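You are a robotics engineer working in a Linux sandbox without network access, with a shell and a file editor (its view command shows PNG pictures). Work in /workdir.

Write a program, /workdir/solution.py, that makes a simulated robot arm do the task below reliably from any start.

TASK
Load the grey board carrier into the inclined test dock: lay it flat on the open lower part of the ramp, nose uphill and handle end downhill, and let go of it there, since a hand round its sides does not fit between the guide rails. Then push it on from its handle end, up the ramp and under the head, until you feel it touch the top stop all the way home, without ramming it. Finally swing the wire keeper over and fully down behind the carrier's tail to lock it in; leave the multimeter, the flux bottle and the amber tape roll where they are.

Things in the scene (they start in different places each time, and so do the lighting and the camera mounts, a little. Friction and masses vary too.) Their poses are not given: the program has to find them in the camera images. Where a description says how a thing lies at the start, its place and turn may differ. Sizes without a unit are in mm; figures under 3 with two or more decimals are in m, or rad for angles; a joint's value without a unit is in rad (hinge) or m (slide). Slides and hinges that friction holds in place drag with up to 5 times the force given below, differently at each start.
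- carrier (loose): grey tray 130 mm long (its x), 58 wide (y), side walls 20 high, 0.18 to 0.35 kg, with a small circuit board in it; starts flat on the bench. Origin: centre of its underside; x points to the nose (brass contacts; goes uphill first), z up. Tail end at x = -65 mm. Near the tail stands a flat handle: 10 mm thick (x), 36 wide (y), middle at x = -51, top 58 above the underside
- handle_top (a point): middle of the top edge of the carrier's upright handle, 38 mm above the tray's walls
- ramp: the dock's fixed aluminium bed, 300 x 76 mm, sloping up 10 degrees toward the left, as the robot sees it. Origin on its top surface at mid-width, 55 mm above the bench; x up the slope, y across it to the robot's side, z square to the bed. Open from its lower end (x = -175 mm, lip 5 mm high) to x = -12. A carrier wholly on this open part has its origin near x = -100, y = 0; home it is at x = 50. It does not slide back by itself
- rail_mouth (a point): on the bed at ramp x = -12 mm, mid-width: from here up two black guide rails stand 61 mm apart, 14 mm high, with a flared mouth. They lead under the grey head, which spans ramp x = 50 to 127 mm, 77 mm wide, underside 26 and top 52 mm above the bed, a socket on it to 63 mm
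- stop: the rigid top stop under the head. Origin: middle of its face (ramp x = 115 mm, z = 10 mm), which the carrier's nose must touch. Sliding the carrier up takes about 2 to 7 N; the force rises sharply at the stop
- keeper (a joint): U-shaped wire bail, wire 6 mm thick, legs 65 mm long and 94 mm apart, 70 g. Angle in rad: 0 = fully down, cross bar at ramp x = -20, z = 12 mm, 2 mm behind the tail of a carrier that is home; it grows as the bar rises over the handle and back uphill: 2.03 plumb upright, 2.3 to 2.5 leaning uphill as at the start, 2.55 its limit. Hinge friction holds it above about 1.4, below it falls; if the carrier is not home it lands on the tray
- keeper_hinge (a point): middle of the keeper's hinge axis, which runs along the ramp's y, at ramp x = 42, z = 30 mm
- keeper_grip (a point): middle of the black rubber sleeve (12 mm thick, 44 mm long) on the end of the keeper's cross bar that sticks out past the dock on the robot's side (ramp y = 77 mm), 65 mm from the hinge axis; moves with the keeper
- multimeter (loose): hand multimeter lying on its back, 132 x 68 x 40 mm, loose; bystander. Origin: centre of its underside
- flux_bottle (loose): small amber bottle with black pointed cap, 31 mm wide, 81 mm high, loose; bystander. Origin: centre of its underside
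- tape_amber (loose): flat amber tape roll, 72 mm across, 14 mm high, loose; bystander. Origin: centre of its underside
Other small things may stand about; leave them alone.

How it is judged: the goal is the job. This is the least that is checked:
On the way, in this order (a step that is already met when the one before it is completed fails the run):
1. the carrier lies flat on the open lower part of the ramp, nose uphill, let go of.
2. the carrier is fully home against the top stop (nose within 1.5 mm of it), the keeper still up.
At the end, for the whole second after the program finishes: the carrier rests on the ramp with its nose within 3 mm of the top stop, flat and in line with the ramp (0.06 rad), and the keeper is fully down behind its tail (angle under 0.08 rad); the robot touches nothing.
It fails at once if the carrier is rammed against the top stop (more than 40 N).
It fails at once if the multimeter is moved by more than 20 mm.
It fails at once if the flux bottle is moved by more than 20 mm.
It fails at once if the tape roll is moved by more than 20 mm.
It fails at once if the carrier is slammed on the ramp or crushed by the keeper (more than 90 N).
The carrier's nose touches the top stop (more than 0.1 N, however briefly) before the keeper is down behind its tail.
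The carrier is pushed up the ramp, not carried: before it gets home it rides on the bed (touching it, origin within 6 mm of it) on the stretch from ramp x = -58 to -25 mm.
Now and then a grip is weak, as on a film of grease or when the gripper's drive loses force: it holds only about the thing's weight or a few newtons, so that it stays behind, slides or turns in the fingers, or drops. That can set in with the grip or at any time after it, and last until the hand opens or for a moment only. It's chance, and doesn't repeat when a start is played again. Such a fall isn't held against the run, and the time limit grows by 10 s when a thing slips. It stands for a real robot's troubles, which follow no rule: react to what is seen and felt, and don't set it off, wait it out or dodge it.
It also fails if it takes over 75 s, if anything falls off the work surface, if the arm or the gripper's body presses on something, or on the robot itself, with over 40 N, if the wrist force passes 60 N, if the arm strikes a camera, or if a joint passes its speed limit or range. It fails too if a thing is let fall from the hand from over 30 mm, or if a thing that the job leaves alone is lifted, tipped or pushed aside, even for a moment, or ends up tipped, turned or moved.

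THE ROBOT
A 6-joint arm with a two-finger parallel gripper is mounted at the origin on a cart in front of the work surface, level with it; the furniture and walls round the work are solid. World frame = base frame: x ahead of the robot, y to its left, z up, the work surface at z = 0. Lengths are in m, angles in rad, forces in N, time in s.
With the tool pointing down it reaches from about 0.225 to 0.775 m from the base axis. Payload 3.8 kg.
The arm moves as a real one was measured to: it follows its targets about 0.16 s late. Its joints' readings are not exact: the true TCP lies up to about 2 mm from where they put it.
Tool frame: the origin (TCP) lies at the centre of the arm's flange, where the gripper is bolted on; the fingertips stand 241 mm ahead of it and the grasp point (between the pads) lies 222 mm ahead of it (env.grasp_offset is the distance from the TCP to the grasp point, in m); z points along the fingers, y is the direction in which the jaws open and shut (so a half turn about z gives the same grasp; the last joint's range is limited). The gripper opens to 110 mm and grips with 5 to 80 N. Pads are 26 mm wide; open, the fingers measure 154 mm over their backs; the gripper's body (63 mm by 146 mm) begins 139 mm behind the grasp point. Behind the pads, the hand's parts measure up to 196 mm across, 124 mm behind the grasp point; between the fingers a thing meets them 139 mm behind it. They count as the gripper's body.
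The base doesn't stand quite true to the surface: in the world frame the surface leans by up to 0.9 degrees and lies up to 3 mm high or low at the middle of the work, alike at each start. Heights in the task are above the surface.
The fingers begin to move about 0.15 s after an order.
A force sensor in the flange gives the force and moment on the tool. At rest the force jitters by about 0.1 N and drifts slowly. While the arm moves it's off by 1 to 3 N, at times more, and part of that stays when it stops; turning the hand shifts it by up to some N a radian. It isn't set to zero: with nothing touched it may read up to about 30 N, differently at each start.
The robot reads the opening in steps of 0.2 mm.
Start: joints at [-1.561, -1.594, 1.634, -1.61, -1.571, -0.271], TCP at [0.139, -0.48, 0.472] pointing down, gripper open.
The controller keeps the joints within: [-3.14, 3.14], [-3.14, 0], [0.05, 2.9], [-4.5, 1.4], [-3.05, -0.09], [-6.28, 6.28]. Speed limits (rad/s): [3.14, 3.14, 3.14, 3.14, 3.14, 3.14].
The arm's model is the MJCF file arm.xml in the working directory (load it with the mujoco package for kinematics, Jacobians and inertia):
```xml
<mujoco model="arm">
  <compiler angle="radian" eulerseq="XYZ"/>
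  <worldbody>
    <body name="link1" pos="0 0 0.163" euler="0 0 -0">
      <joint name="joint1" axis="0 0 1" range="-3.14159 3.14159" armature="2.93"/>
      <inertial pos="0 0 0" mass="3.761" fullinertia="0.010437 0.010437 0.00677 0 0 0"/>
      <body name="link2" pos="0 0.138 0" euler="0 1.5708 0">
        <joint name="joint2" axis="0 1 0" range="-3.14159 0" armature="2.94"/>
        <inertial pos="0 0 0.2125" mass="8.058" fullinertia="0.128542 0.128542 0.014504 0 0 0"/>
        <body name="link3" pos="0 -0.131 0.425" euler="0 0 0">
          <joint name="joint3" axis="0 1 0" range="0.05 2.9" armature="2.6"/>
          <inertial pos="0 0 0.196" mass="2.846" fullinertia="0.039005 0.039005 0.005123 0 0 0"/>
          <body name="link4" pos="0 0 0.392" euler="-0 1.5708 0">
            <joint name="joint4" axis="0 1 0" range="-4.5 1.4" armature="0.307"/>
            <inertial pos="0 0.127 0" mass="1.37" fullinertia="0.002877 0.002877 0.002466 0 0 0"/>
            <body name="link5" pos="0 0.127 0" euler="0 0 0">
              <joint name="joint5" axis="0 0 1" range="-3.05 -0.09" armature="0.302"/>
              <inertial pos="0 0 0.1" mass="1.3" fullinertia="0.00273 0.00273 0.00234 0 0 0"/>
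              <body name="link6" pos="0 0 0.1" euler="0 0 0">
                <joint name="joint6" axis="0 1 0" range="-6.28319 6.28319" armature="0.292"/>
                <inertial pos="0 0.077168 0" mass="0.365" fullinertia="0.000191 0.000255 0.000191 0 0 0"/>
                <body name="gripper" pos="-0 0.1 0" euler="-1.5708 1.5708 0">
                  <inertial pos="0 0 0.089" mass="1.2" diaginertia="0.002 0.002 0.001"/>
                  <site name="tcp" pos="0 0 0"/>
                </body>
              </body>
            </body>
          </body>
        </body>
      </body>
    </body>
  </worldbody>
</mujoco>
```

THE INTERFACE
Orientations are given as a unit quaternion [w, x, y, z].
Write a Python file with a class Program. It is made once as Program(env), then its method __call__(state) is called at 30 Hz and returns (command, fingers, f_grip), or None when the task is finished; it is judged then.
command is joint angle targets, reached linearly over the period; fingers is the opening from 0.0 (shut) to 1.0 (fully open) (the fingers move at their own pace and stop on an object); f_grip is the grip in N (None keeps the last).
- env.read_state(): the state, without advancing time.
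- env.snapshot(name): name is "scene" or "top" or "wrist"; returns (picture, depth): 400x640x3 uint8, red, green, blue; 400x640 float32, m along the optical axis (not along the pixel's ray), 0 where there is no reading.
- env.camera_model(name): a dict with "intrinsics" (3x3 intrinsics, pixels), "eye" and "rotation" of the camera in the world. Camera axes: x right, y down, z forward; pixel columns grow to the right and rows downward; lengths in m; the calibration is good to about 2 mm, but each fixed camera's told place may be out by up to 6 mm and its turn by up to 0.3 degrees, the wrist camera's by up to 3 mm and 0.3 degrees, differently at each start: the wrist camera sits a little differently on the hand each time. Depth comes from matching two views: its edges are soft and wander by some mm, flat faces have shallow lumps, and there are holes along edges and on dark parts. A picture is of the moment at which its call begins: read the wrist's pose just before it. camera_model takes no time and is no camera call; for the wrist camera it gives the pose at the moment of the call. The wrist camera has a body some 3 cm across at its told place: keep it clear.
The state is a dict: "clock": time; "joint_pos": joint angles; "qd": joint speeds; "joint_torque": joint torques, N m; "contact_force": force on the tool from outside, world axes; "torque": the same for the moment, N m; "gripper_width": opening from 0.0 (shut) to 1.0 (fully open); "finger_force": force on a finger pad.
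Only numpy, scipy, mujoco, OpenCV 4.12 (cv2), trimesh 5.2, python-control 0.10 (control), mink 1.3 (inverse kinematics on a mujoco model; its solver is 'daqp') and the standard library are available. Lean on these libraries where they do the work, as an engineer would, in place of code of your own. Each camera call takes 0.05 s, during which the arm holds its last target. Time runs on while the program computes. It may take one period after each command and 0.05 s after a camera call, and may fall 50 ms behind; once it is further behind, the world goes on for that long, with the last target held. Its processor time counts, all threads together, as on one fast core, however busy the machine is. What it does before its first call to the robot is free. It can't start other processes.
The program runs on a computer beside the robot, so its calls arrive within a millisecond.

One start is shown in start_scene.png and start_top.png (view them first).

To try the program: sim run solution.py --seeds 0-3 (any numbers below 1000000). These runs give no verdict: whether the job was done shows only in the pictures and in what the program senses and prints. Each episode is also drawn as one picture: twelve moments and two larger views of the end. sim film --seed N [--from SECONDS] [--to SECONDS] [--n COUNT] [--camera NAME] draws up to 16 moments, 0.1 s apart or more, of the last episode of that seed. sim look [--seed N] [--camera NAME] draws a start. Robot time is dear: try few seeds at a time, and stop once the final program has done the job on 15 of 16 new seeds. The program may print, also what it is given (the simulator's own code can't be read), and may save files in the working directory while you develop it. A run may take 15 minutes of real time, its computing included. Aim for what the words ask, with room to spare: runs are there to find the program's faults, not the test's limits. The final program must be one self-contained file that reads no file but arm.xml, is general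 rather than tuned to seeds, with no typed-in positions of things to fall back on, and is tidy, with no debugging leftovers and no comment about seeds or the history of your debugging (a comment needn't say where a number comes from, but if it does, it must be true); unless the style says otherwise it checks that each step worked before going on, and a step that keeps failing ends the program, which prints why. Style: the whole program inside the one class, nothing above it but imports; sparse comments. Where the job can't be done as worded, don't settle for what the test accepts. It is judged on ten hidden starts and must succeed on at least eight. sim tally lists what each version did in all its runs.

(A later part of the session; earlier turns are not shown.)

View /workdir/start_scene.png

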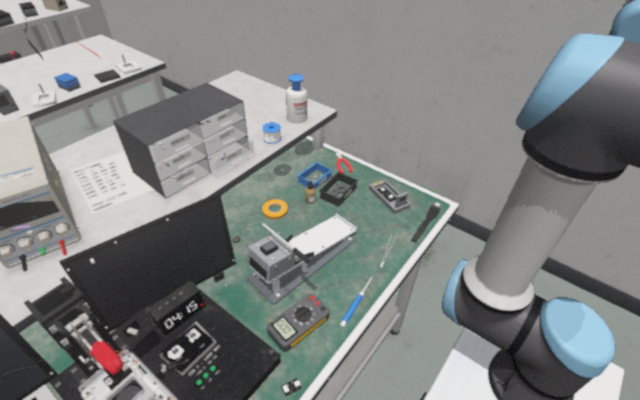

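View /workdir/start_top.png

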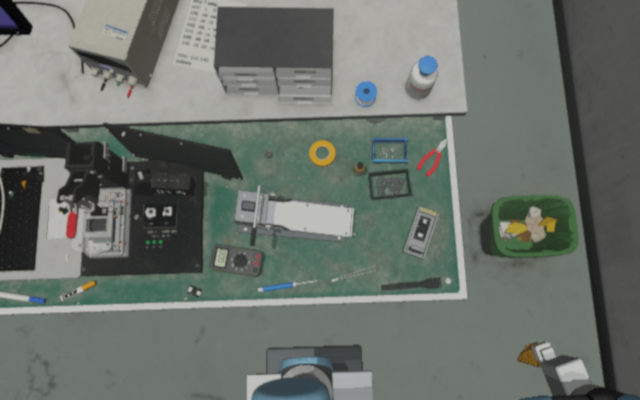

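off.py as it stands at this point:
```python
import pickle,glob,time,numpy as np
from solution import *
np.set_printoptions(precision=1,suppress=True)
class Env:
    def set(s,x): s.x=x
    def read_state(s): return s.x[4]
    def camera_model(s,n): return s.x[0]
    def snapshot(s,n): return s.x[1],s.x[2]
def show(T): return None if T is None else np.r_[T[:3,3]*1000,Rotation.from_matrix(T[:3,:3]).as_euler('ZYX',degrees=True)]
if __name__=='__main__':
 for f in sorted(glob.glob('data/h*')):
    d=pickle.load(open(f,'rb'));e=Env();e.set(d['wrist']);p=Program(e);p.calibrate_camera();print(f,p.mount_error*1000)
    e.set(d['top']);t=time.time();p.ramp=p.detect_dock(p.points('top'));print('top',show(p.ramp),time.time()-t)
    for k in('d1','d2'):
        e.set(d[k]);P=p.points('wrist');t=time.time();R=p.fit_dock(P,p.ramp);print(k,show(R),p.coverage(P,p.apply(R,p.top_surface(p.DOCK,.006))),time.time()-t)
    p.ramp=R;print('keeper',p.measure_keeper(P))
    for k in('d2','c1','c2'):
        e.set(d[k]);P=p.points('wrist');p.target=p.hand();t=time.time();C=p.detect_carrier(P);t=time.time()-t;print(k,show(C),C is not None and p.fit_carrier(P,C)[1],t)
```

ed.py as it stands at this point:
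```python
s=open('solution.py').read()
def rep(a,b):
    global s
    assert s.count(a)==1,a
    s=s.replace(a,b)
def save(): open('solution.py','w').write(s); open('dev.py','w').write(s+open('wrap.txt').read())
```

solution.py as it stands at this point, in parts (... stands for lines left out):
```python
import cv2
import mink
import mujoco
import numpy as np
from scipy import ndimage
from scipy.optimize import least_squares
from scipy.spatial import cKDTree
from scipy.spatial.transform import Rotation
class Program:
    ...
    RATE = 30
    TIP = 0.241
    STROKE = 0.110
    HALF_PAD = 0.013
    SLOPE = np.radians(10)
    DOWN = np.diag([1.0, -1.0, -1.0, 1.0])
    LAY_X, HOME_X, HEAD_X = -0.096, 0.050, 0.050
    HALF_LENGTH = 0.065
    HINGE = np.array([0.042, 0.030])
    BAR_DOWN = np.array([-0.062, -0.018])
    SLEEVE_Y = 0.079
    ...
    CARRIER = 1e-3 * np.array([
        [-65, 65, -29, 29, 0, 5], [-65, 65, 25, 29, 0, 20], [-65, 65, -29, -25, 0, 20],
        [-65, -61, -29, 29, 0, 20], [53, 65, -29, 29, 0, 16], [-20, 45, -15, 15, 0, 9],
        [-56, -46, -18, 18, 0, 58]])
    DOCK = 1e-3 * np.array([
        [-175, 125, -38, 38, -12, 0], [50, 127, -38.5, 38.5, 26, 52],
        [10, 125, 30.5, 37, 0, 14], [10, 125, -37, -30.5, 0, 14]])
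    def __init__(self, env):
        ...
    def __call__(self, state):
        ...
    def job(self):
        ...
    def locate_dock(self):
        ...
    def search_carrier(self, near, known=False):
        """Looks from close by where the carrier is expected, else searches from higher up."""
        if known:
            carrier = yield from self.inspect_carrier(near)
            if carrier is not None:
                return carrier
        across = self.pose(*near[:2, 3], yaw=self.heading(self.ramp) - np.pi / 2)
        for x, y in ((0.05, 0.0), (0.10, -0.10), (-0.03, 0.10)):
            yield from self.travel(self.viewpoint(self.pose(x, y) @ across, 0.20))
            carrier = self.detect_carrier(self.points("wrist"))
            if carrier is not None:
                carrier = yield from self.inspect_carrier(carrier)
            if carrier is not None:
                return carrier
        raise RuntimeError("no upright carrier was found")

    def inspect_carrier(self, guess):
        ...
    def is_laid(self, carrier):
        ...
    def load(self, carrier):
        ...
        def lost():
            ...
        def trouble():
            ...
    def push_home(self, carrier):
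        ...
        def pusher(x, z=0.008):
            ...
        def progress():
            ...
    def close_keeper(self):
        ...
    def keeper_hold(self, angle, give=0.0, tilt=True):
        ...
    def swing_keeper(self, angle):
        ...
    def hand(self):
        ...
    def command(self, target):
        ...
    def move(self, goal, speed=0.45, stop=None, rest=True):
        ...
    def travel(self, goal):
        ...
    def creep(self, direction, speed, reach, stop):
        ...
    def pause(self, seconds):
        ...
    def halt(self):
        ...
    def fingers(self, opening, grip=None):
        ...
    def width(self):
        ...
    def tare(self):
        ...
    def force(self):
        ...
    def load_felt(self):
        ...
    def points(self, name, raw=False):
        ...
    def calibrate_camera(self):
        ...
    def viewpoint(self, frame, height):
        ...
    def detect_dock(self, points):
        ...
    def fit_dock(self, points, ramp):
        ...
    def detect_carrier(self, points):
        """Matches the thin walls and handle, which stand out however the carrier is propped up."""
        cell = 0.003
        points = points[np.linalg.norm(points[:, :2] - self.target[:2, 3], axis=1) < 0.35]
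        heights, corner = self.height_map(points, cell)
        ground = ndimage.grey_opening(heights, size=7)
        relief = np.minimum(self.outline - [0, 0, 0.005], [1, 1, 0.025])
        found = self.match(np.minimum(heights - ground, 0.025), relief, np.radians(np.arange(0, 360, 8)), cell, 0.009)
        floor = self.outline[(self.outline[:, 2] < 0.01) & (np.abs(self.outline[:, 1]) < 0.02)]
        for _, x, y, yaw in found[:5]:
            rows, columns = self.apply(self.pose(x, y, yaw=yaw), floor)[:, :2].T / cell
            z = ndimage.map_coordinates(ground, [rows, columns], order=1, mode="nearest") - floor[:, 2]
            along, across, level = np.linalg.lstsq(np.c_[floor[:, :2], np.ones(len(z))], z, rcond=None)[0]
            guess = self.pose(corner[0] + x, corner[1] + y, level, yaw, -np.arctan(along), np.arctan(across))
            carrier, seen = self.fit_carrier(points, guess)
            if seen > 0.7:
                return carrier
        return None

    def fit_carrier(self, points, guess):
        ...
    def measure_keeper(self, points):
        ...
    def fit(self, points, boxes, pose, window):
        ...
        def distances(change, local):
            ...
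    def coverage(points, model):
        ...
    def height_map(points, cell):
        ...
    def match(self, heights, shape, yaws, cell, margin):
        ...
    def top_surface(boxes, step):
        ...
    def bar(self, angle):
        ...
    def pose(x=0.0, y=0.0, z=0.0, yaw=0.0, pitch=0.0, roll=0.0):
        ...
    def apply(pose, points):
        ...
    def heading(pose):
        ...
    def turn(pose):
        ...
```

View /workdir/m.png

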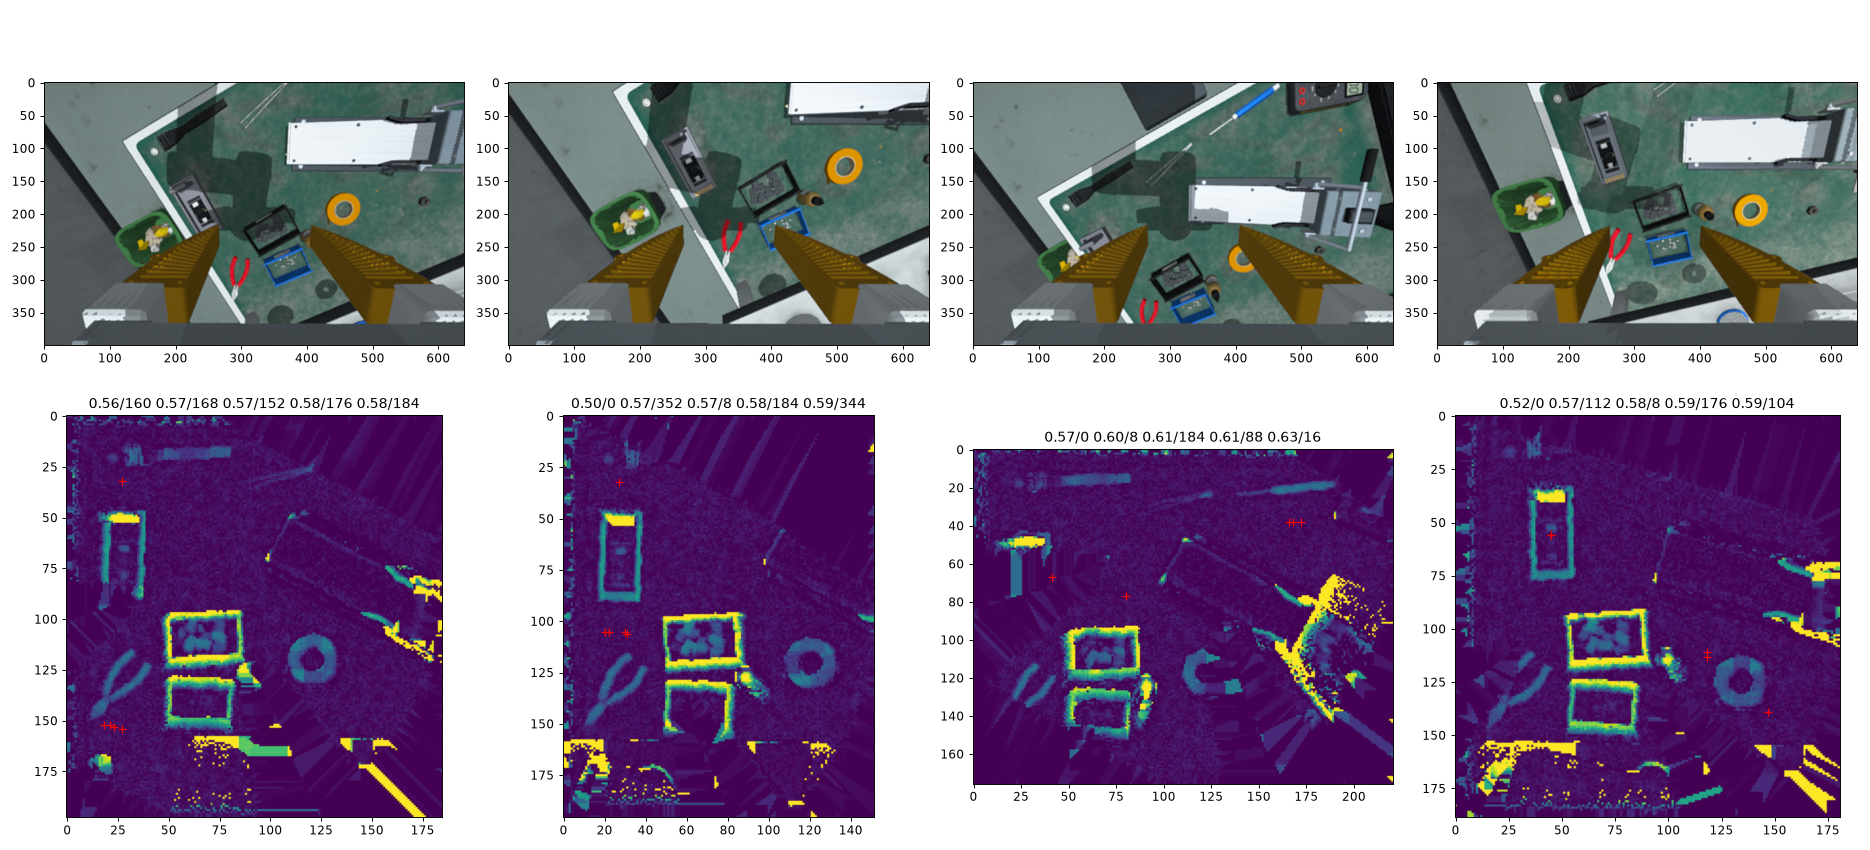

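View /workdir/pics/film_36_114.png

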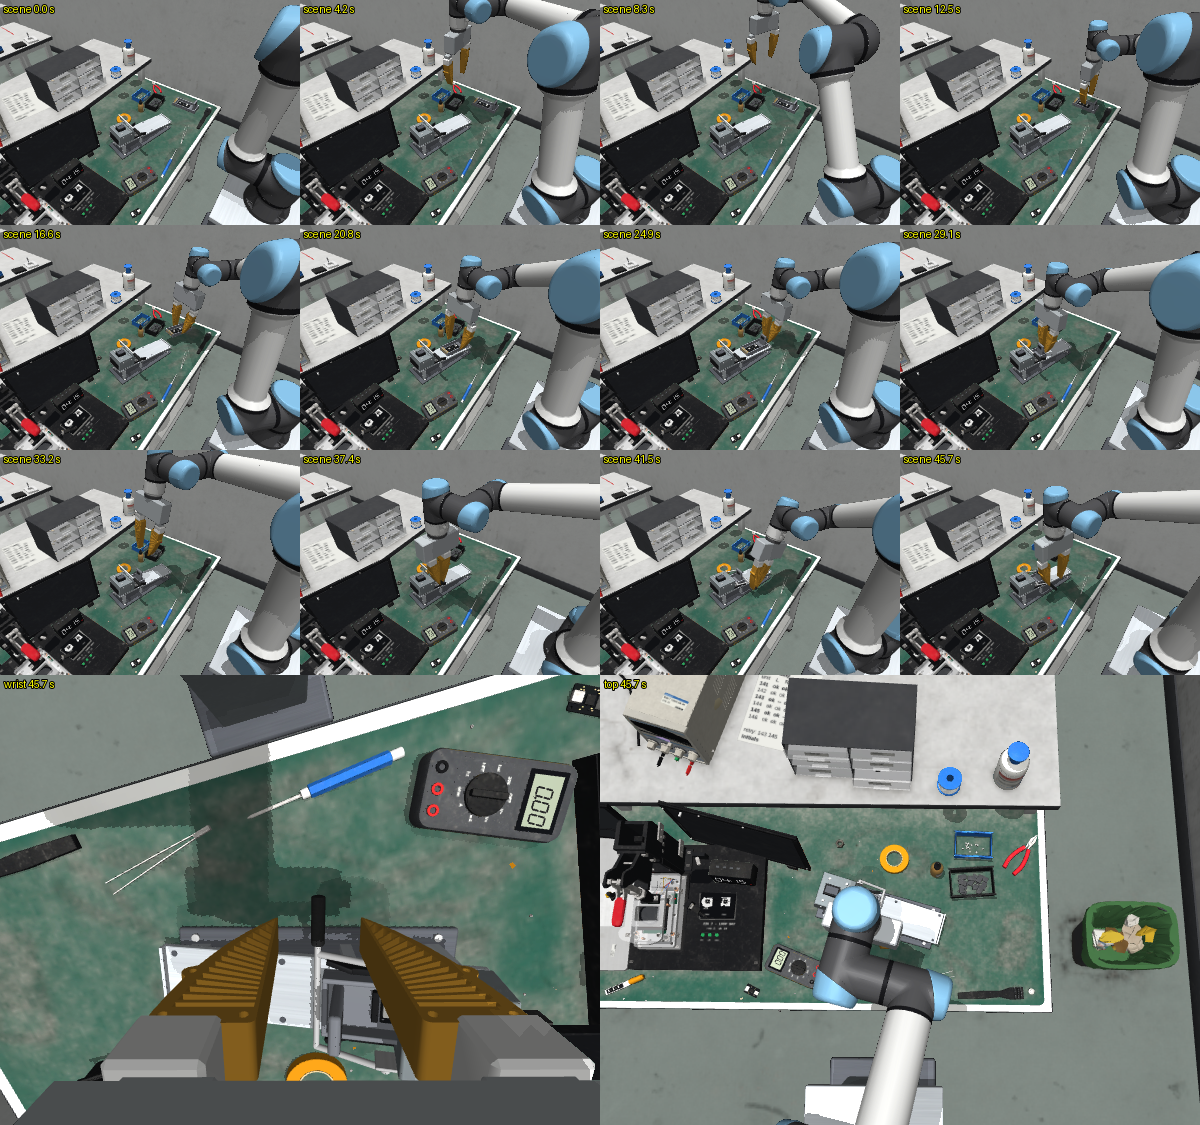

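```bash
cd /workdir; cat > off4.py <<'E'
from off import *
views=[]
for f in sorted(glob.glob('data/r*')):
    d=pickle.load(open(f,'rb'))
    for k,sh in enumerate(d['shots']):
        if k<3: continue
        e=Env();e.set(sh);p=Program(e);p.mount_error=d['me'];H=p.hand()
        if p.width()<.1 or (f[6:11]=='47221' and k==5): continue
        P=p.points('wrist');P=P[np.linalg.norm(P[:,:2]-H[:2,3],axis=1)<.35];views.append((f,k,p,P))
def match(p,heights,shape,dil,meth,cell=.003,margin=.009):
    radius = int((np.linalg.norm(shape[:, :2], axis=1).max() + margin) / cell) + 1
    padded = np.pad(heights, radius);found=[]
    for yaw in np.radians(np.arange(0,360,8)):
        turned = p.apply(p.pose(yaw=yaw), shape)
        t = np.zeros((2 * radius + 1,) * 2, np.float32)
        index = tuple(np.rint(turned[:, :2] / cell).astype(int).T + radius)
        np.maximum.at(t, index, turned[:, 2].astype(np.float32))
        mask = np.zeros_like(t);mask[index] = 1
        mask = ndimage.grey_dilation(mask, size=2 * int(margin / cell) + 1)
        t = ndimage.gaussian_filter(t, dil)
        if meth==0: c=cv2.matchTemplate(padded, t, cv2.TM_SQDIFF, mask=mask) / np.sum(t ** 2)
        else: c=1-np.nan_to_num(cv2.matchTemplate(padded*100, t*100, cv2.TM_CCOEFF_NORMED, mask=mask),posinf=0,neginf=0)
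        r,cc=np.unravel_index(c.argmin(),c.shape);found.append((c.min(),r*cell,cc*cell,yaw))
    return sorted(found)
for f,k,p,P in views:
    h,c=p.height_map(P,.003);g=np.minimum(h-ndimage.grey_opening(h,size=7),.025);out=''
    for step,gr,dil,meth in((.002,0,.7,0),(.001,0,.7,0),(.001,.0015,.7,0),(.001,0,.7,1),(.001,.0015,.7,1)):
        sh=np.minimum(p.top_surface(p.CARRIER+[-gr,gr,-gr,gr,0,0],step)-[0,0,.005],[1,1,.025])
        F=match(p,g,sh,dil,meth);b=F[0];o=[x for x in F if np.hypot(x[1]-b[1],x[2]-b[2])>.02 or np.cos(x[3]-b[3])<.7][0]
        out+=' | %.2f %.2f %3d'%(b[0],o[0],np.degrees(b[3]))
    print(f[6:11],k,out)
E
python off4.py
```

```text
40942 3  | 0.33 0.57  16 | 0.24 0.57  16 | 0.17 0.49  16 | 0.17 0.43  16 | 0.14 0.39  16
40942 4  | 0.28 0.59  16 | 0.19 0.56  16 | 0.16 0.47  16 | 0.13 0.43  16 | 0.13 0.40  16
40942 7  | 0.50 0.57  64 | 0.39 0.55  64 | 0.21 0.45  64 | 0.23 0.40  64 | 0.17 0.37  64
44970 3  | 0.35 0.53 352 | 0.27 0.56 352 | 0.18 0.49 352 | 0.18 0.45 352 | 0.15 0.39 352
44970 4  | 0.29 0.53 352 | 0.19 0.55 352 | 0.17 0.44 352 | 0.14 0.43 352 | 0.14 0.41 352
44970 7  | 0.49 0.58  80 | 0.36 0.59  72 | 0.23 0.46  80 | 0.23 0.41  72 | 0.19 0.37  80
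47221 3  | 0.56 0.58 160 | 0.35 0.56   0 | 0.28 0.51   0 | 0.30 0.45   0 | 0.25 0.41   0
47221 4  | 0.50 0.57   0 | 0.26 0.57   0 | 0.15 0.47   0 | 0.22 0.44   0 | 0.13 0.39   0
49860 3  | 0.43 0.55 344 | 0.28 0.60 344 | 0.16 0.49 344 | 0.19 0.43 344 | 0.15 0.41 344
49860 4  | 0.26 0.58 344 | 0.16 0.56 344 | 0.16 0.48 344 | 0.12 0.43 344 | 0.12 0.40 344
49860 7  | 0.38 0.54  80 | 0.24 0.51  80 | 0.16 0.49  80 | 0.15 0.40  80 | 0.13 0.36  80
51404 3  | 0.39 0.53  24 | 0.23 0.55  24 | 0.18 0.47  24 | 0.16 0.43  24 | 0.15 0.40  24
51404 4  | 0.39 0.60  24 | 0.23 0.58  24 | 0.17 0.45  24 | 0.16 0.43  24 | 0.14 0.42  24
51404 7  | 0.49 0.59  64 | 0.32 0.59  56 | 0.20 0.44  64 | 0.19 0.39  56 | 0.16 0.38  64
51661 3  | 0.37 0.57   8 | 0.28 0.58   8 | 0.18 0.51   8 | 0.20 0.44   8 | 0.17 0.41   8
51661 4  | 0.25 0.53   8 | 0.22 0.57   8 | 0.20 0.47   8 | 0.17 0.43   8 | 0.16 0.41   8
51661 7  | 0.35 0.58  64 | 0.25 0.57  64 | 0.17 0.49  64 | 0.14 0.40  64 | 0.13 0.38  64
56200 3  | 0.45 0.60  16 | 0.32 0.56  16 | 0.21 0.49  16 | 0.23 0.41  16 | 0.19 0.37  16
56200 4  | 0.32 0.57  16 | 0.21 0.54  16 | 0.19 0.45  16 | 0.16 0.43  16 | 0.16 0.40  16
56200 7  | 0.48 0.55  72 | 0.35 0.58  72 | 0.23 0.49  72 | 0.22 0.43  72 | 0.19 0.38  72
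57314 3  | 0.39 0.58 336 | 0.25 0.58 336 | 0.19 0.47 336 | 0.19 0.45 336 | 0.16 0.40 336
57314 4  | 0.40 0.59 336 | 0.27 0.51 336 | 0.21 0.43 336 | 0.21 0.40 336 | 0.18 0.37 336
57314 5  | 0.41 0.60 336 | 0.25 0.51 336 | 0.20 0.42 336 | 0.19 0.40 336 | 0.17 0.37 336
57314 8  | 0.32 0.59  64 | 0.21 0.59  64 | 0.13 0.50  64 | 0.11 0.41  64 | 0.10 0.38  64
57753 3  | 0.43 0.58 344 | 0.29 0.58 344 | 0.19 0.53 344 | 0.20 0.44 344 | 0.16 0.39 344
57753 4  | 0.33 0.59 344 | 0.21 0.53 344 | 0.18 0.43 344 | 0.15 0.41 344 | 0.14 0.41 344
57753 7  | 0.30 0.59  72 | 0.21 0.59  72 | 0.15 0.49  72 | 0.12 0.42  72 | 0.11 0.36  72
60046 3  | 0.52 0.57   0 | 0.22 0.57   0 | 0.15 0.50   0 | 0.18 0.43   0 | 0.13 0.39   0
60046 4  | 0.43 0.53   0 | 0.24 0.55   0 | 0.21 0.47   0 | 0.21 0.42   0 | 0.18 0.42   0
70125 3  | 0.33 0.60   8 | 0.26 0.57   8 | 0.18 0.47   8 | 0.19 0.44   8 | 0.15 0.38   8
70125 4  | 0.25 0.59   8 | 0.21 0.54   8 | 0.19 0.42   8 | 0.15 0.41   8 | 0.15 0.37   8
70125 7  | 0.35 0.58  64 | 0.23 0.58  64 | 0.15 0.48  64 | 0.13 0.41  64 | 0.11 0.38  64
```

```bash
cd /workdir; python - <<'E'
from ed import *
rep('''        relief = np.minimum(self.outline - [0, 0, 0.005], [1, 1, 0.025])
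''','''        blurred = self.top_surface(self.CARRIER + 0.0015 * np.array([-1, 1, -1, 1, 0, 0]), 0.001)
        relief = np.minimum(blurred - [0, 0, 0.005], [1, 1, 0.025])
''')
rep('''        for _, x, y, yaw in found[:5]:
''','''        for cost, x, y, yaw in found[:5]:
            if cost > 0.42:
                break
''')
rep("            if seen > 0.7:\n","            if seen > 0.75:\n")
rep("((0.05, 0.0), (0.10, -0.10), (-0.03, 0.10))","((0.06, -0.02), (0.07, -0.12), (-0.03, 0.08))")
save()
E
python - <<'E'
from off import *
for f in sorted(glob.glob('data/r*')):
    d=pickle.load(open(f,'rb'));sh=[s for s in d['shots'] if s[3]=='top'][0];e=Env();e.set(sh);p=Program(e);P=p.points('top')
    h,c=p.height_map(P[np.linalg.norm(P[:,:2],axis=1)<.85],.005);S=p.apply(p.pose(z=.055,pitch=-p.SLOPE),p.top_surface(p.DOCK,.002))
    F=p.match(h,S,np.radians(np.arange(20,161,4)),.005,.025);b=F[0]
    print(f,'%.2f'%b[0],'%.2f'%[x for x in F if np.hypot(x[1]-b[1],x[2]-b[2])>.06][0][0])
E
sim run solution.py --seeds 109,200-207 | grep -v drawn
```

```text
data/r40942.pkl 0.19 0.45
data/r44970.pkl 0.19 0.45
data/r47221.pkl 0.20 0.46
data/r49860.pkl 0.22 0.45
data/r51404.pkl 0.19 0.45
data/r51661.pkl 0.19 0.43
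data/r56200.pkl 0.23 0.44
data/r57314.pkl 0.26 0.45
data/r57753.pkl 0.18 0.43
data/r60046.pkl 0.23 0.43
data/r70125.pkl 0.18 0.41
seed 109: ran (40.78 s, 1.08 s of it while the program computed)
  peaks (forces smoothed over 0.04 s; joint_speed as a share of its limit): {'wrist_N': 14.58, 'joint_speed': 0.61}
  printed:
    Stop felt with the hand +0.9 mm from home.
    Keeper seen at 2.415 rad.
    Keeper seen at 0.005 rad.
seed 200: ran (40.83 s, 1.12 s of it while the program computed)
  peaks (forces smoothed over 0.04 s; joint_speed as a share of its limit): {'wrist_N': 15.56, 'joint_speed': 0.62}
  printed:
    Stop felt with the hand +0.5 mm from home.
    Keeper seen at 2.315 rad.
    Keeper seen at 0.000 rad.
seed 201: ran (40.81 s, 1.18 s of it while the program computed)
  peaks (forces smoothed over 0.04 s; joint_speed as a share of its limit): {'wrist_N': 13.8, 'joint_speed': 0.6}
  printed:
    Stop felt with the hand +0.6 mm from home.
    Keeper seen at 2.405 rad.
    Keeper seen at 0.005 rad.
seed 202: ran (40.74 s, 1.07 s of it while the program computed)
  peaks (forces smoothed over 0.04 s; joint_speed as a share of its limit): {'wrist_N': 13.65, 'joint_speed': 0.62}
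  printed:
    Stop felt with the hand +0.9 mm from home.
    Keeper seen at 2.400 rad.
    Keeper seen at 0.005 rad.
seed 203: ran (40.78 s, 1.12 s of it while the program computed)
  peaks (forces smoothed over 0.04 s; joint_speed as a share of its limit): {'wrist_N': 13.21, 'joint_speed': 0.61}
  printed:
    Stop felt with the hand +0.6 mm from home.
    Keeper seen at 2.405 rad.
    Keeper seen at 0.005 rad.
seed 204: ran (41.06 s, 1.19 s of it while the program computed)
  peaks (forces smoothed over 0.04 s; joint_speed as a share of its limit): {'wrist_N': 13.34, 'joint_speed': 0.62}
  printed:
    Stop felt with the hand +0.5 mm from home.
    Keeper seen at 2.415 rad.
    Keeper seen at 0.010 rad.
seed 205: ran (41.53 s, 1.1 s of it while the program computed)
  peaks (forces smoothed over 0.04 s; joint_speed as a share of its limit): {'wrist_N': 13.01, 'joint_speed': 0.61}
  printed:
    Stop felt with the hand +2.2 mm from home.
    Keeper seen at 2.445 rad.
    Keeper seen at 0.000 rad.
seed 206: ran (46.79 s, 1.24 s of it while the program computed)
  peaks (forces smoothed over 0.04 s; joint_speed as a share of its limit): {'wrist_N': 13.13, 'joint_speed': 0.6}
  printed:
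    The carrier slipped or met something; setting down and looking again.
    Stop felt with the hand +2.3 mm from home.
    Keeper seen at 2.345 rad.
    Keeper seen at 0.010 rad.
seed 207: ran (41.46 s, 1.12 s of it while the program computed)
  peaks (forces smoothed over 0.04 s; joint_speed as a share of its limit): {'wrist_N': 13.78, 'joint_speed': 0.61}
  printed:
    Stop felt with the hand +3.6 mm from home.
    Keeper seen at 2.300 rad.
    Keeper seen at 0.000 rad.
9 run
```

```bash
cd /workdir; sim run solution.py --seeds 208-215 | grep -v drawn; cat dev.py inj.txt > drop.py; sim run drop.py --seeds 3,4 | cut -c1-130; python -c "
import cv2,glob,os,numpy as np
o=[];p=[]
for s in range(200,216):
    im=cv2.imread(max(glob.glob(f'pics/film_*_{s}.png'),key=os.path.getmtime));a=im[820:1125,130:530].copy();cv2.putText(a,str(s),(5,25),0,.8,(0,255,255),2);o.append(a)
    p.append(np.vstack([cv2.resize(im[y+60:y+200,x+80:x+240],None,fx=1.4,fy=1.4) for y,x in((0,0),(450,900))]))
cv2.imwrite('m.png',np.vstack([np.hstack(o[i:i+4]) for i in range(0,16,4)]))
cv2.imwrite('m2.png',np.vstack([np.hstack(p[i:i+8]) for i in range(0,16,8)]))
"; sim tally; sim film --seed 206 --from 8.5 --to 24 --n 16
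```

View /workdir/m.png

View /workdir/m2.png

```text
seed 208: ran (40.94 s, 1.11 s of it while the program computed)
  peaks (forces smoothed over 0.04 s; joint_speed as a share of its limit): {'wrist_N': 14.06, 'joint_speed': 0.61}
  printed:
    Stop felt with the hand +0.8 mm from home.
    Keeper seen at 2.290 rad.
    Keeper seen at 0.010 rad.
seed 209: ran (40.51 s, 1.01 s of it while the program computed)
  peaks (forces smoothed over 0.04 s; joint_speed as a share of its limit): {'wrist_N': 15.01, 'joint_speed': 0.61}
  printed:
    Stop felt with the hand +1.4 mm from home.
    Keeper seen at 2.325 rad.
    Keeper seen at 0.000 rad.
seed 210: ran (41.46 s, 1.06 s of it while the program computed)
  peaks (forces smoothed over 0.04 s; joint_speed as a share of its limit): {'wrist_N': 14.0, 'joint_speed': 0.61}
  printed:
    Stop felt with the hand +1.4 mm from home.
    Keeper seen at 2.460 rad.
    Keeper seen at -0.005 rad.
seed 211: ran (40.68 s, 1.08 s of it while the program computed)
  peaks (forces smoothed over 0.04 s; joint_speed as a share of its limit): {'wrist_N': 13.7, 'joint_speed': 0.61}
  printed:
    Stop felt with the hand +0.5 mm from home.
    Keeper seen at 2.370 rad.
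    Keeper seen at 0.010 rad.
seed 212: ran (40.57 s, 1.03 s of it while the program computed)
  peaks (forces smoothed over 0.04 s; joint_speed as a share of its limit): {'wrist_N': 13.5, 'joint_speed': 0.6}
  printed:
    Stop felt with the hand +0.1 mm from home.
    Keeper seen at 2.400 rad.
    Keeper seen at 0.010 rad.
seed 213: ran (41.19 s, 1.06 s of it while the program computed)
  peaks (forces smoothed over 0.04 s; joint_speed as a share of its limit): {'wrist_N': 14.33, 'joint_speed': 0.62}
  printed:
    Stop felt with the hand +0.9 mm from home.
    Keeper seen at 2.370 rad.
    Keeper seen at 0.005 rad.
seed 214: ran (40.58 s, 1.01 s of it while the program computed)
  peaks (forces smoothed over 0.04 s; joint_speed as a share of its limit): {'wrist_N': 14.12, 'joint_speed': 0.61}
  printed:
    Stop felt with the hand +0.0 mm from home.
    Keeper seen at 2.375 rad.
    Keeper seen at 0.000 rad.
seed 215: ran (43.74 s, 1.54 s of it while the program computed)
  peaks (forces smoothed over 0.04 s; joint_speed as a share of its limit): {'wrist_N': 13.73, 'joint_speed': 0.6}
  printed:
    Stop felt with the hand +0.1 mm from home.
    Keeper seen at 2.430 rad.
    Keeper seen at 0.005 rad.
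8 run
seed 3: ran (26.25 s, 1.65 s of it while the program computed)
  peaks (forces smoothed over 0.04 s; joint_speed as a share of its limit): {'wrist_N': 5.78, 'joint_speed': 0.5}
  printed:
    2.8 dock [566.2   3.2  54.4  70.3  -9.7   0.2] coarse [ 5.2 -1.7 -0.3 -2.3]
    4.9 carrier [ 446.1 -303.5    3.   -18.4    0.8   -0.8] ramp [-333.2   10.     4.7  -88.9    0.7  -10.5] hand [-155.7  -78.1 -
    6.5 carrier [ 446.4 -305.     2.4  -18.4    0.2   -0.5] ramp [-334.5    9.2    4.4  -88.8    0.2  -10.2] hand [-41.9 -15.  -95
    10.3 carrier [ 446.3 -305.    55.   -18.8    0.2   -0.5] ramp [-325.7    9.5   56.3  -89.2    0.1  -10.2] hand [ 3.1 -0.2 -3.3
    12.4 DROP
    12.7 halt load [ 2.3 -0.2  0.6] w 64.9
    The carrier slipped or met something; setting down and looking again.
    15.2 carrier [ 508.3 -160.    56.3   70.3   -9.7    0.2] ramp [-170.3   -0.3   31.    -0.     0.    -0. ] hand [-43.1 -13.6 -9
    15.2 carrier [ 494.8 -208.8   18.3   69.9  -14.1    0.1] ramp [-226.5   -4.1    2.1   -0.4   -4.4   -0.2] hand [ -93.7  -17.3 
    19.3 carrier [ 494.9 -208.1   55.4   69.7  -14.5    0.5] ramp [-219.6   -3.8   38.5   -0.6   -4.8    0.2] hand [ 3.4 -0.1 -3.9
    20.7 carrier [534.8 -85.6  55.2  70.  -10.1   0.7] ramp [-92.7  -0.2  16.6  -0.4  -0.4   0.4] hand [ 3.4 -0.6 -3.9 -0.4 -0.4  
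    22.4 halt load [0.4 2.8 7.2] w 55.4
    22.7 creep True [-99.5   0.7   4.2   0.3   0.4  -0.3] F0 [0. 0. 0.]
    24.8 carrier [533.5 -86.   39.   70.6  -9.6   0.1] ramp [-96.2   0.8   0.8   0.2   0.1  -0.1] hand [-43.3 -13.  -94.4   0.2  -
    recovered
seed 4: ran (31.63 s, 2.25 s of it while the program computed)
  peaks (forces smoothed over 0.04 s; joint_speed as a share of its limit): {'wrist_N': 9.9, 'joint_speed': 0.52}
  printed:
    2.9 dock [549.4  47.4  54.3  64.6  -9.7   0.2] coarse [ 9.6  6.9 -1.  -0.6]
    5.0 carrier [ 490.4 -367.2    2.7    9.1    0.7   -0.7] ramp [-403.  -124.2   16.9  -56.1    6.    -8.8] hand [ -21.1 -155.2 -
    6.5 carrier [ 491.4 -367.8    2.1    9.     0.3    0. ] ramp [-403.1 -125.4   16.3  -56.1    5.6   -8.1] hand [-41.6 -14.5 -95
    10.3 carrier [ 491.2 -367.7   54.9    8.9    0.4   -0.2] ramp [-394.2 -124.9   68.3  -56.2    5.7   -8.4] hand [ 2.8  0.  -3.4
    12.3 DROP
    12.6 halt load [-3.7  1.   0.1] w 64.8
    The carrier slipped or met something; setting down and looking again.
    15.1 carrier [491.3 -76.5  77.6  70.4 -10.2  10.2] ramp [-131.1   -0.4   46.     5.7   -0.5   11. ] hand [-48.2 -13.8 -73.4   
    15.1 carrier [492.4 -82.7  34.3  69.7  -6.7  -0.3] ramp [-143.4   -4.1    4.2    5.     3.     0.4] hand [ -53.3  -17.4 -116.7
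    18.8 halt load [-0.1  0.1  0.4] w 26.4
    The carrier slipped or met something; setting down and looking again.
    21.3 carrier [494.3 -84.9  51.5  65.3 -10.    6.6] ramp [-141.6   -6.8   21.3    0.7   -0.4    6.5] hand [-44.2 -16.  -94.3  -
    21.3 carrier [492.7 -83.1  34.3  69.7  -6.7  -0.8] ramp [-143.6   -4.6    4.2    5.     2.9   -0.2] hand [ -43.   -13.8 -111.5
    25.1 carrier [492.9 -82.7  55.2  69.6  -6.9  -0.4] ramp [-139.6   -4.6   24.8    4.9    2.8    0.2] hand [ 3.4 -0.2 -3.5 -0.1 
    26.1 carrier [508.5 -37.6  55.5  64.7  -9.8   0.9] ramp [-92.8   0.6  17.    0.1  -0.1   0.7] hand [ 3.4  0.4 -3.5  0.  -0.1  
    27.8 halt load [-0.6  2.   9.4] w 54.5
    28.1 creep True [-99.5  -0.4   3.9  -0.    0.1  -0.7] F0 [0. 0. 0.]
    30.2 carrier [508.7 -38.6  38.9  64.5  -9.6   0.3] ramp [-96.4  -0.1   0.8  -0.1   0.1   0. ] hand [-43.6 -13.8 -94.3  -0.2  -
    recovered
seed 3 drawn, picture: /workdir/pics/film_59_3.png
seed 4 drawn, picture: /workdir/pics/film_59_4.png
2 run
version 1, grab.py: 2 runs, on seeds 0-1; peak wrist force 0 N, highest fall 0 mm, largest shift of a thing to be left alone 0 mm
version 2, grab2.py: 4 runs, on seeds 1-4; peak wrist force 1 N, highest fall 0 mm, largest shift of a thing to be left alone 0 mm
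version 3, dev.py: 2 runs, on seeds 1-2; peak wrist force 13 N, highest fall 0 mm, largest shift of a thing to be left alone 0 mm
version 4, dev.py: 8 runs, on seeds 2-9; peak wrist force 15 N, highest fall 0 mm, largest shift of a thing to be left alone 0 mm
version 5, drop.py: 4 runs, on seeds 2-4,6; peak wrist force 9 N, highest fall 32 mm, largest shift of a thing to be left alone 0 mm
version 6, solution.py: 16 runs, on seeds 100-115; peak wrist force 15 N, highest fall 0 mm, largest shift of a thing to be left alone 0 mm
version 7, drop.py: 2 runs, on seeds 2,5; peak wrist force 29 N, highest fall 0 mm, largest shift of a thing to be left alone 0 mm
version 8, drop.py: 2 runs, on seeds 109,114; peak wrist force 2 N, highest fall 0 mm, largest shift of a thing to be left alone 0 mm
version 9, solution.py as it stands: 17 runs, on seeds 109,200-215; peak wrist force 16 N, highest fall 0 mm, largest shift of a thing to be left alone 0 mm
version 10, drop.py: 2 runs, on seeds 3-4; peak wrist force 10 N, highest fall 13 mm, largest shift of a thing to be left alone 0 mm
picture: /workdir/pics/part_0_206.png
```

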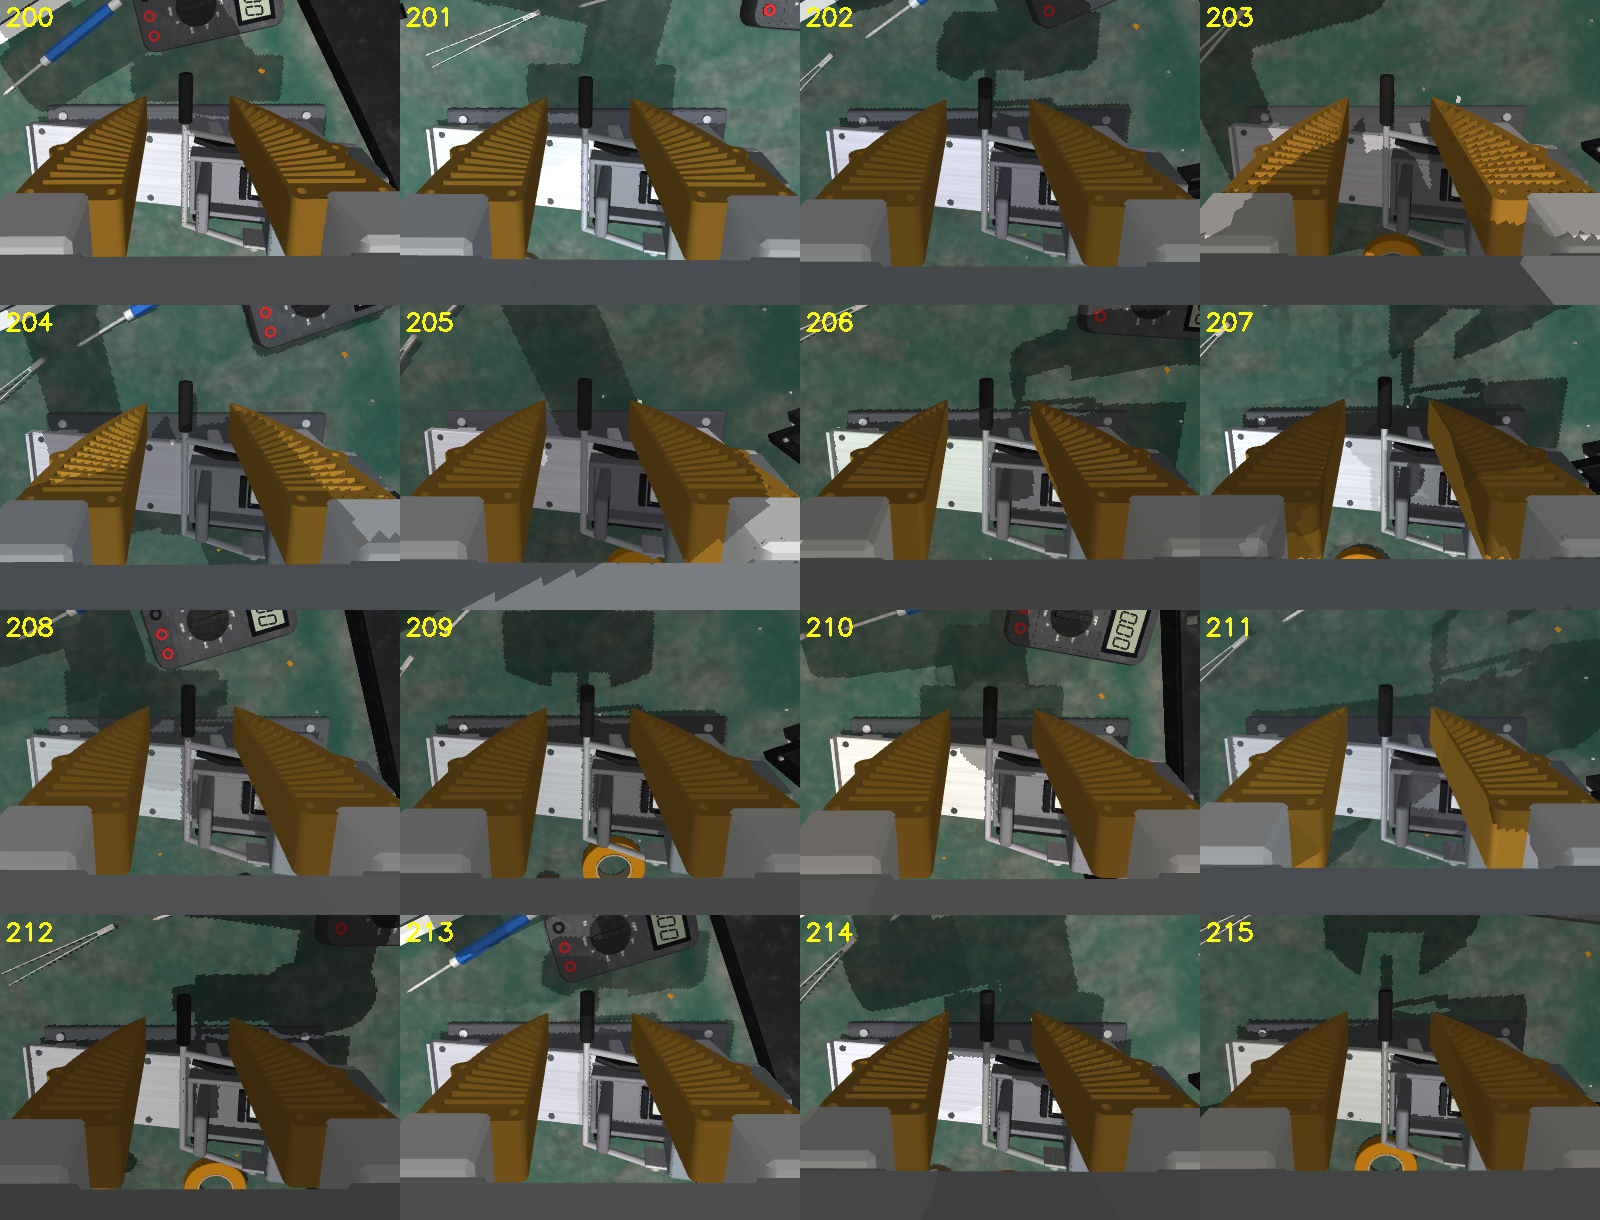

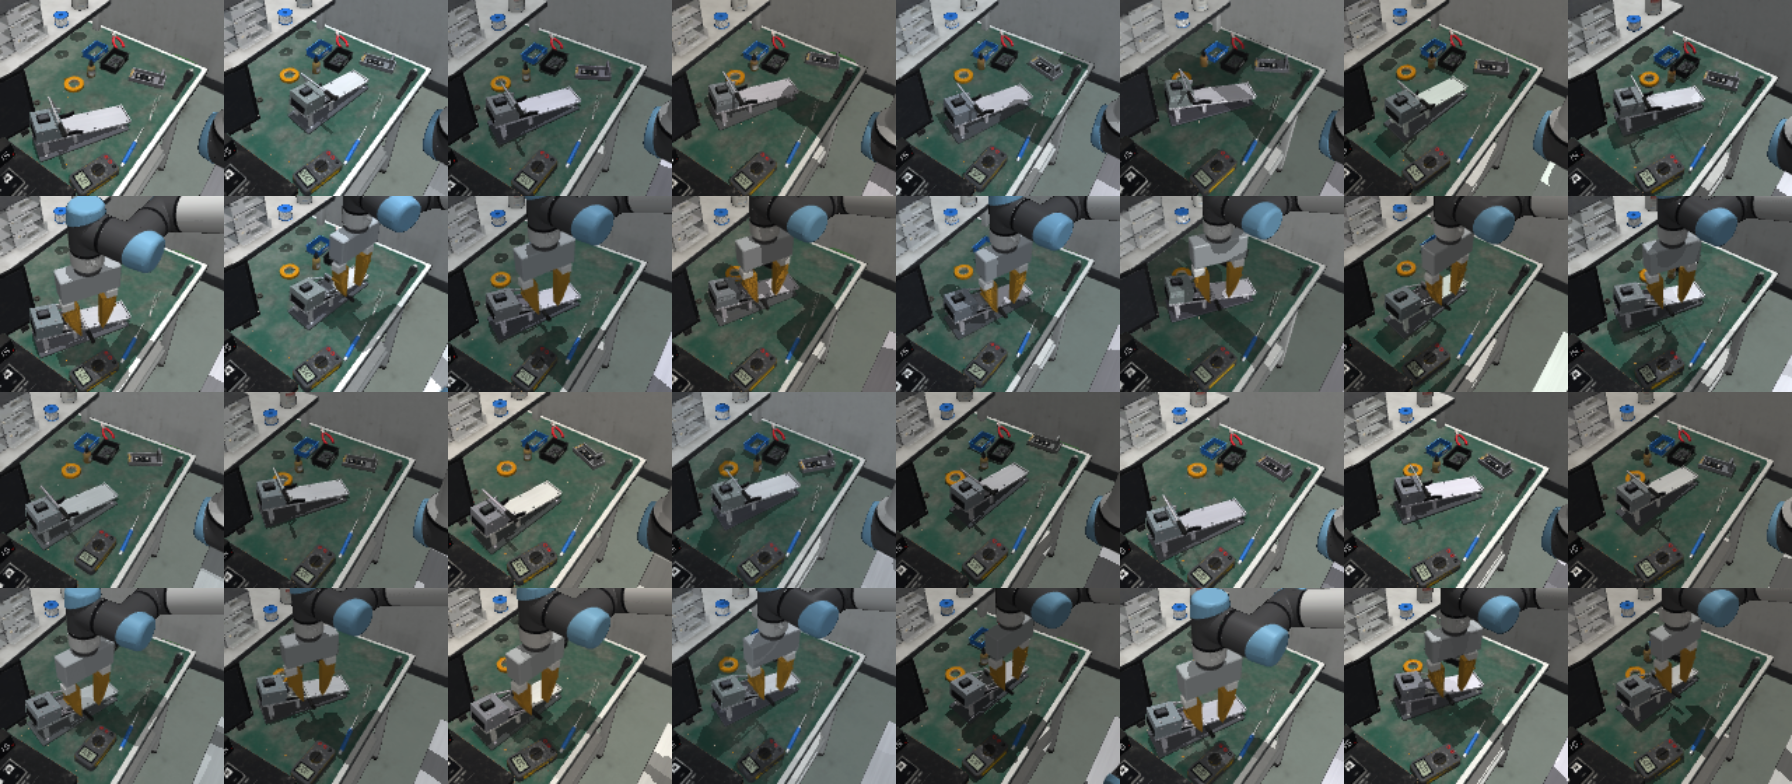

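```bash
cd /workdir; sim film --seed 215 --from 2.5 --to 22 --n 16 --camera wrist; rm -f dev.py drop.py; grep -n -i "seed\|debug" solution.py; python -m pyflakes solution.py 2>&1 | head -3; wc -l solution.py
```

View /workdir/pics/part_0_206.png

```text
picture: /workdir/pics/part_1_215.png
522 solution.py
```

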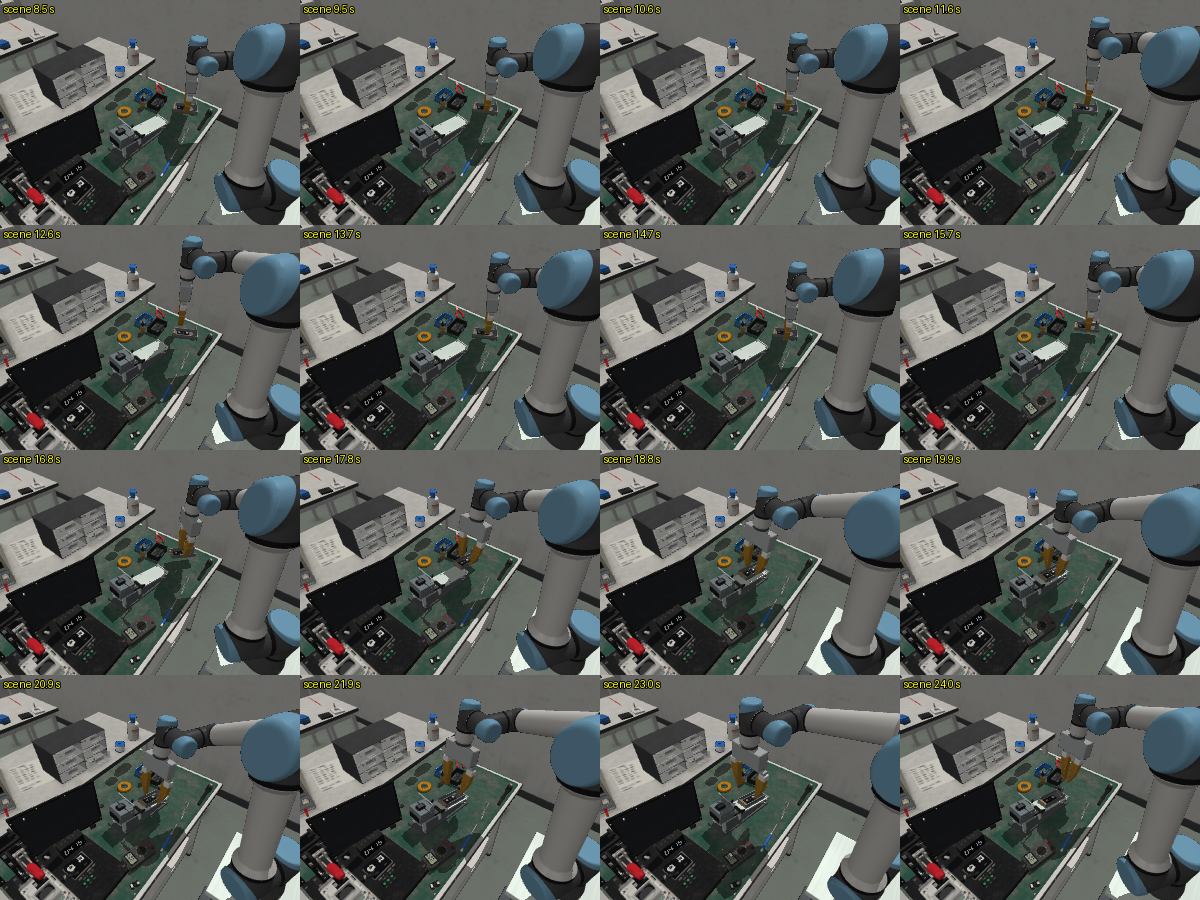

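View /workdir/pics/part_1_215.png

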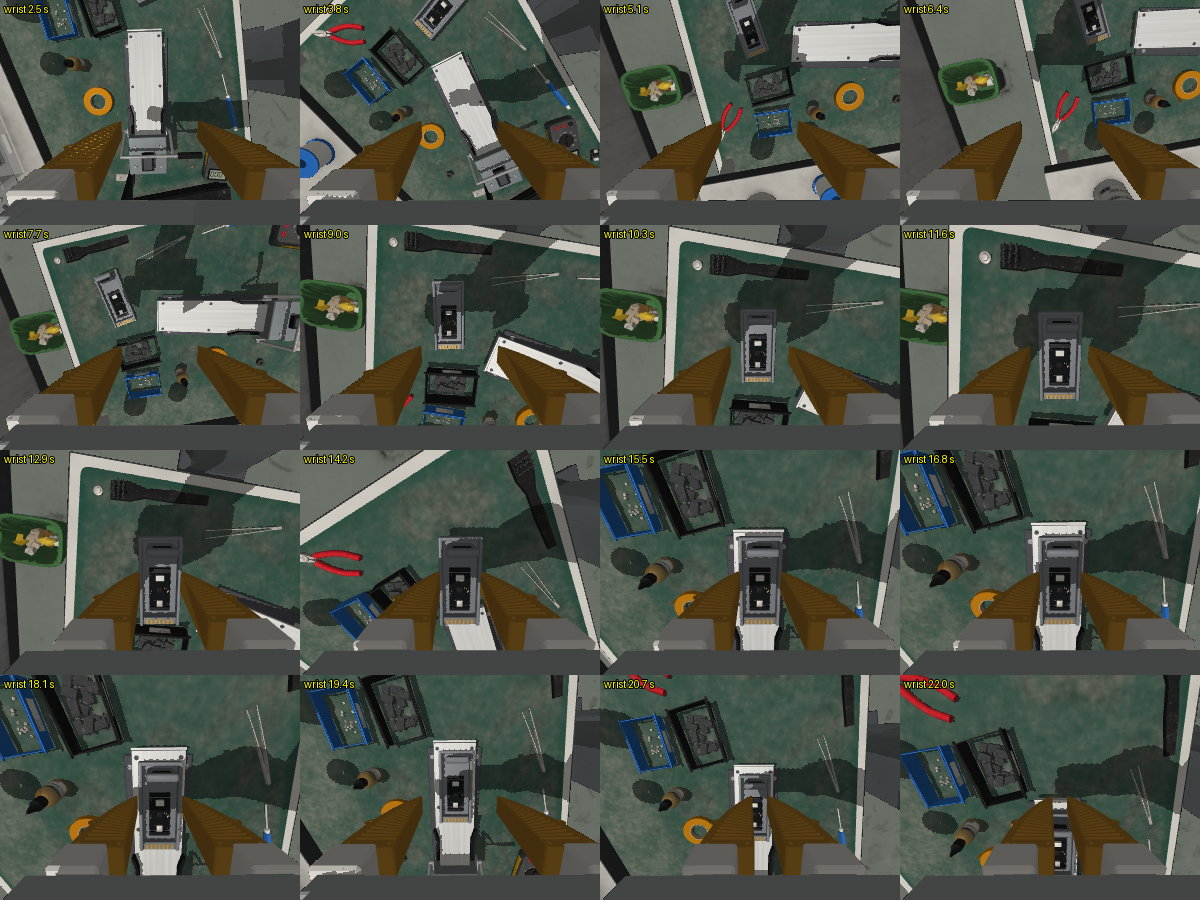

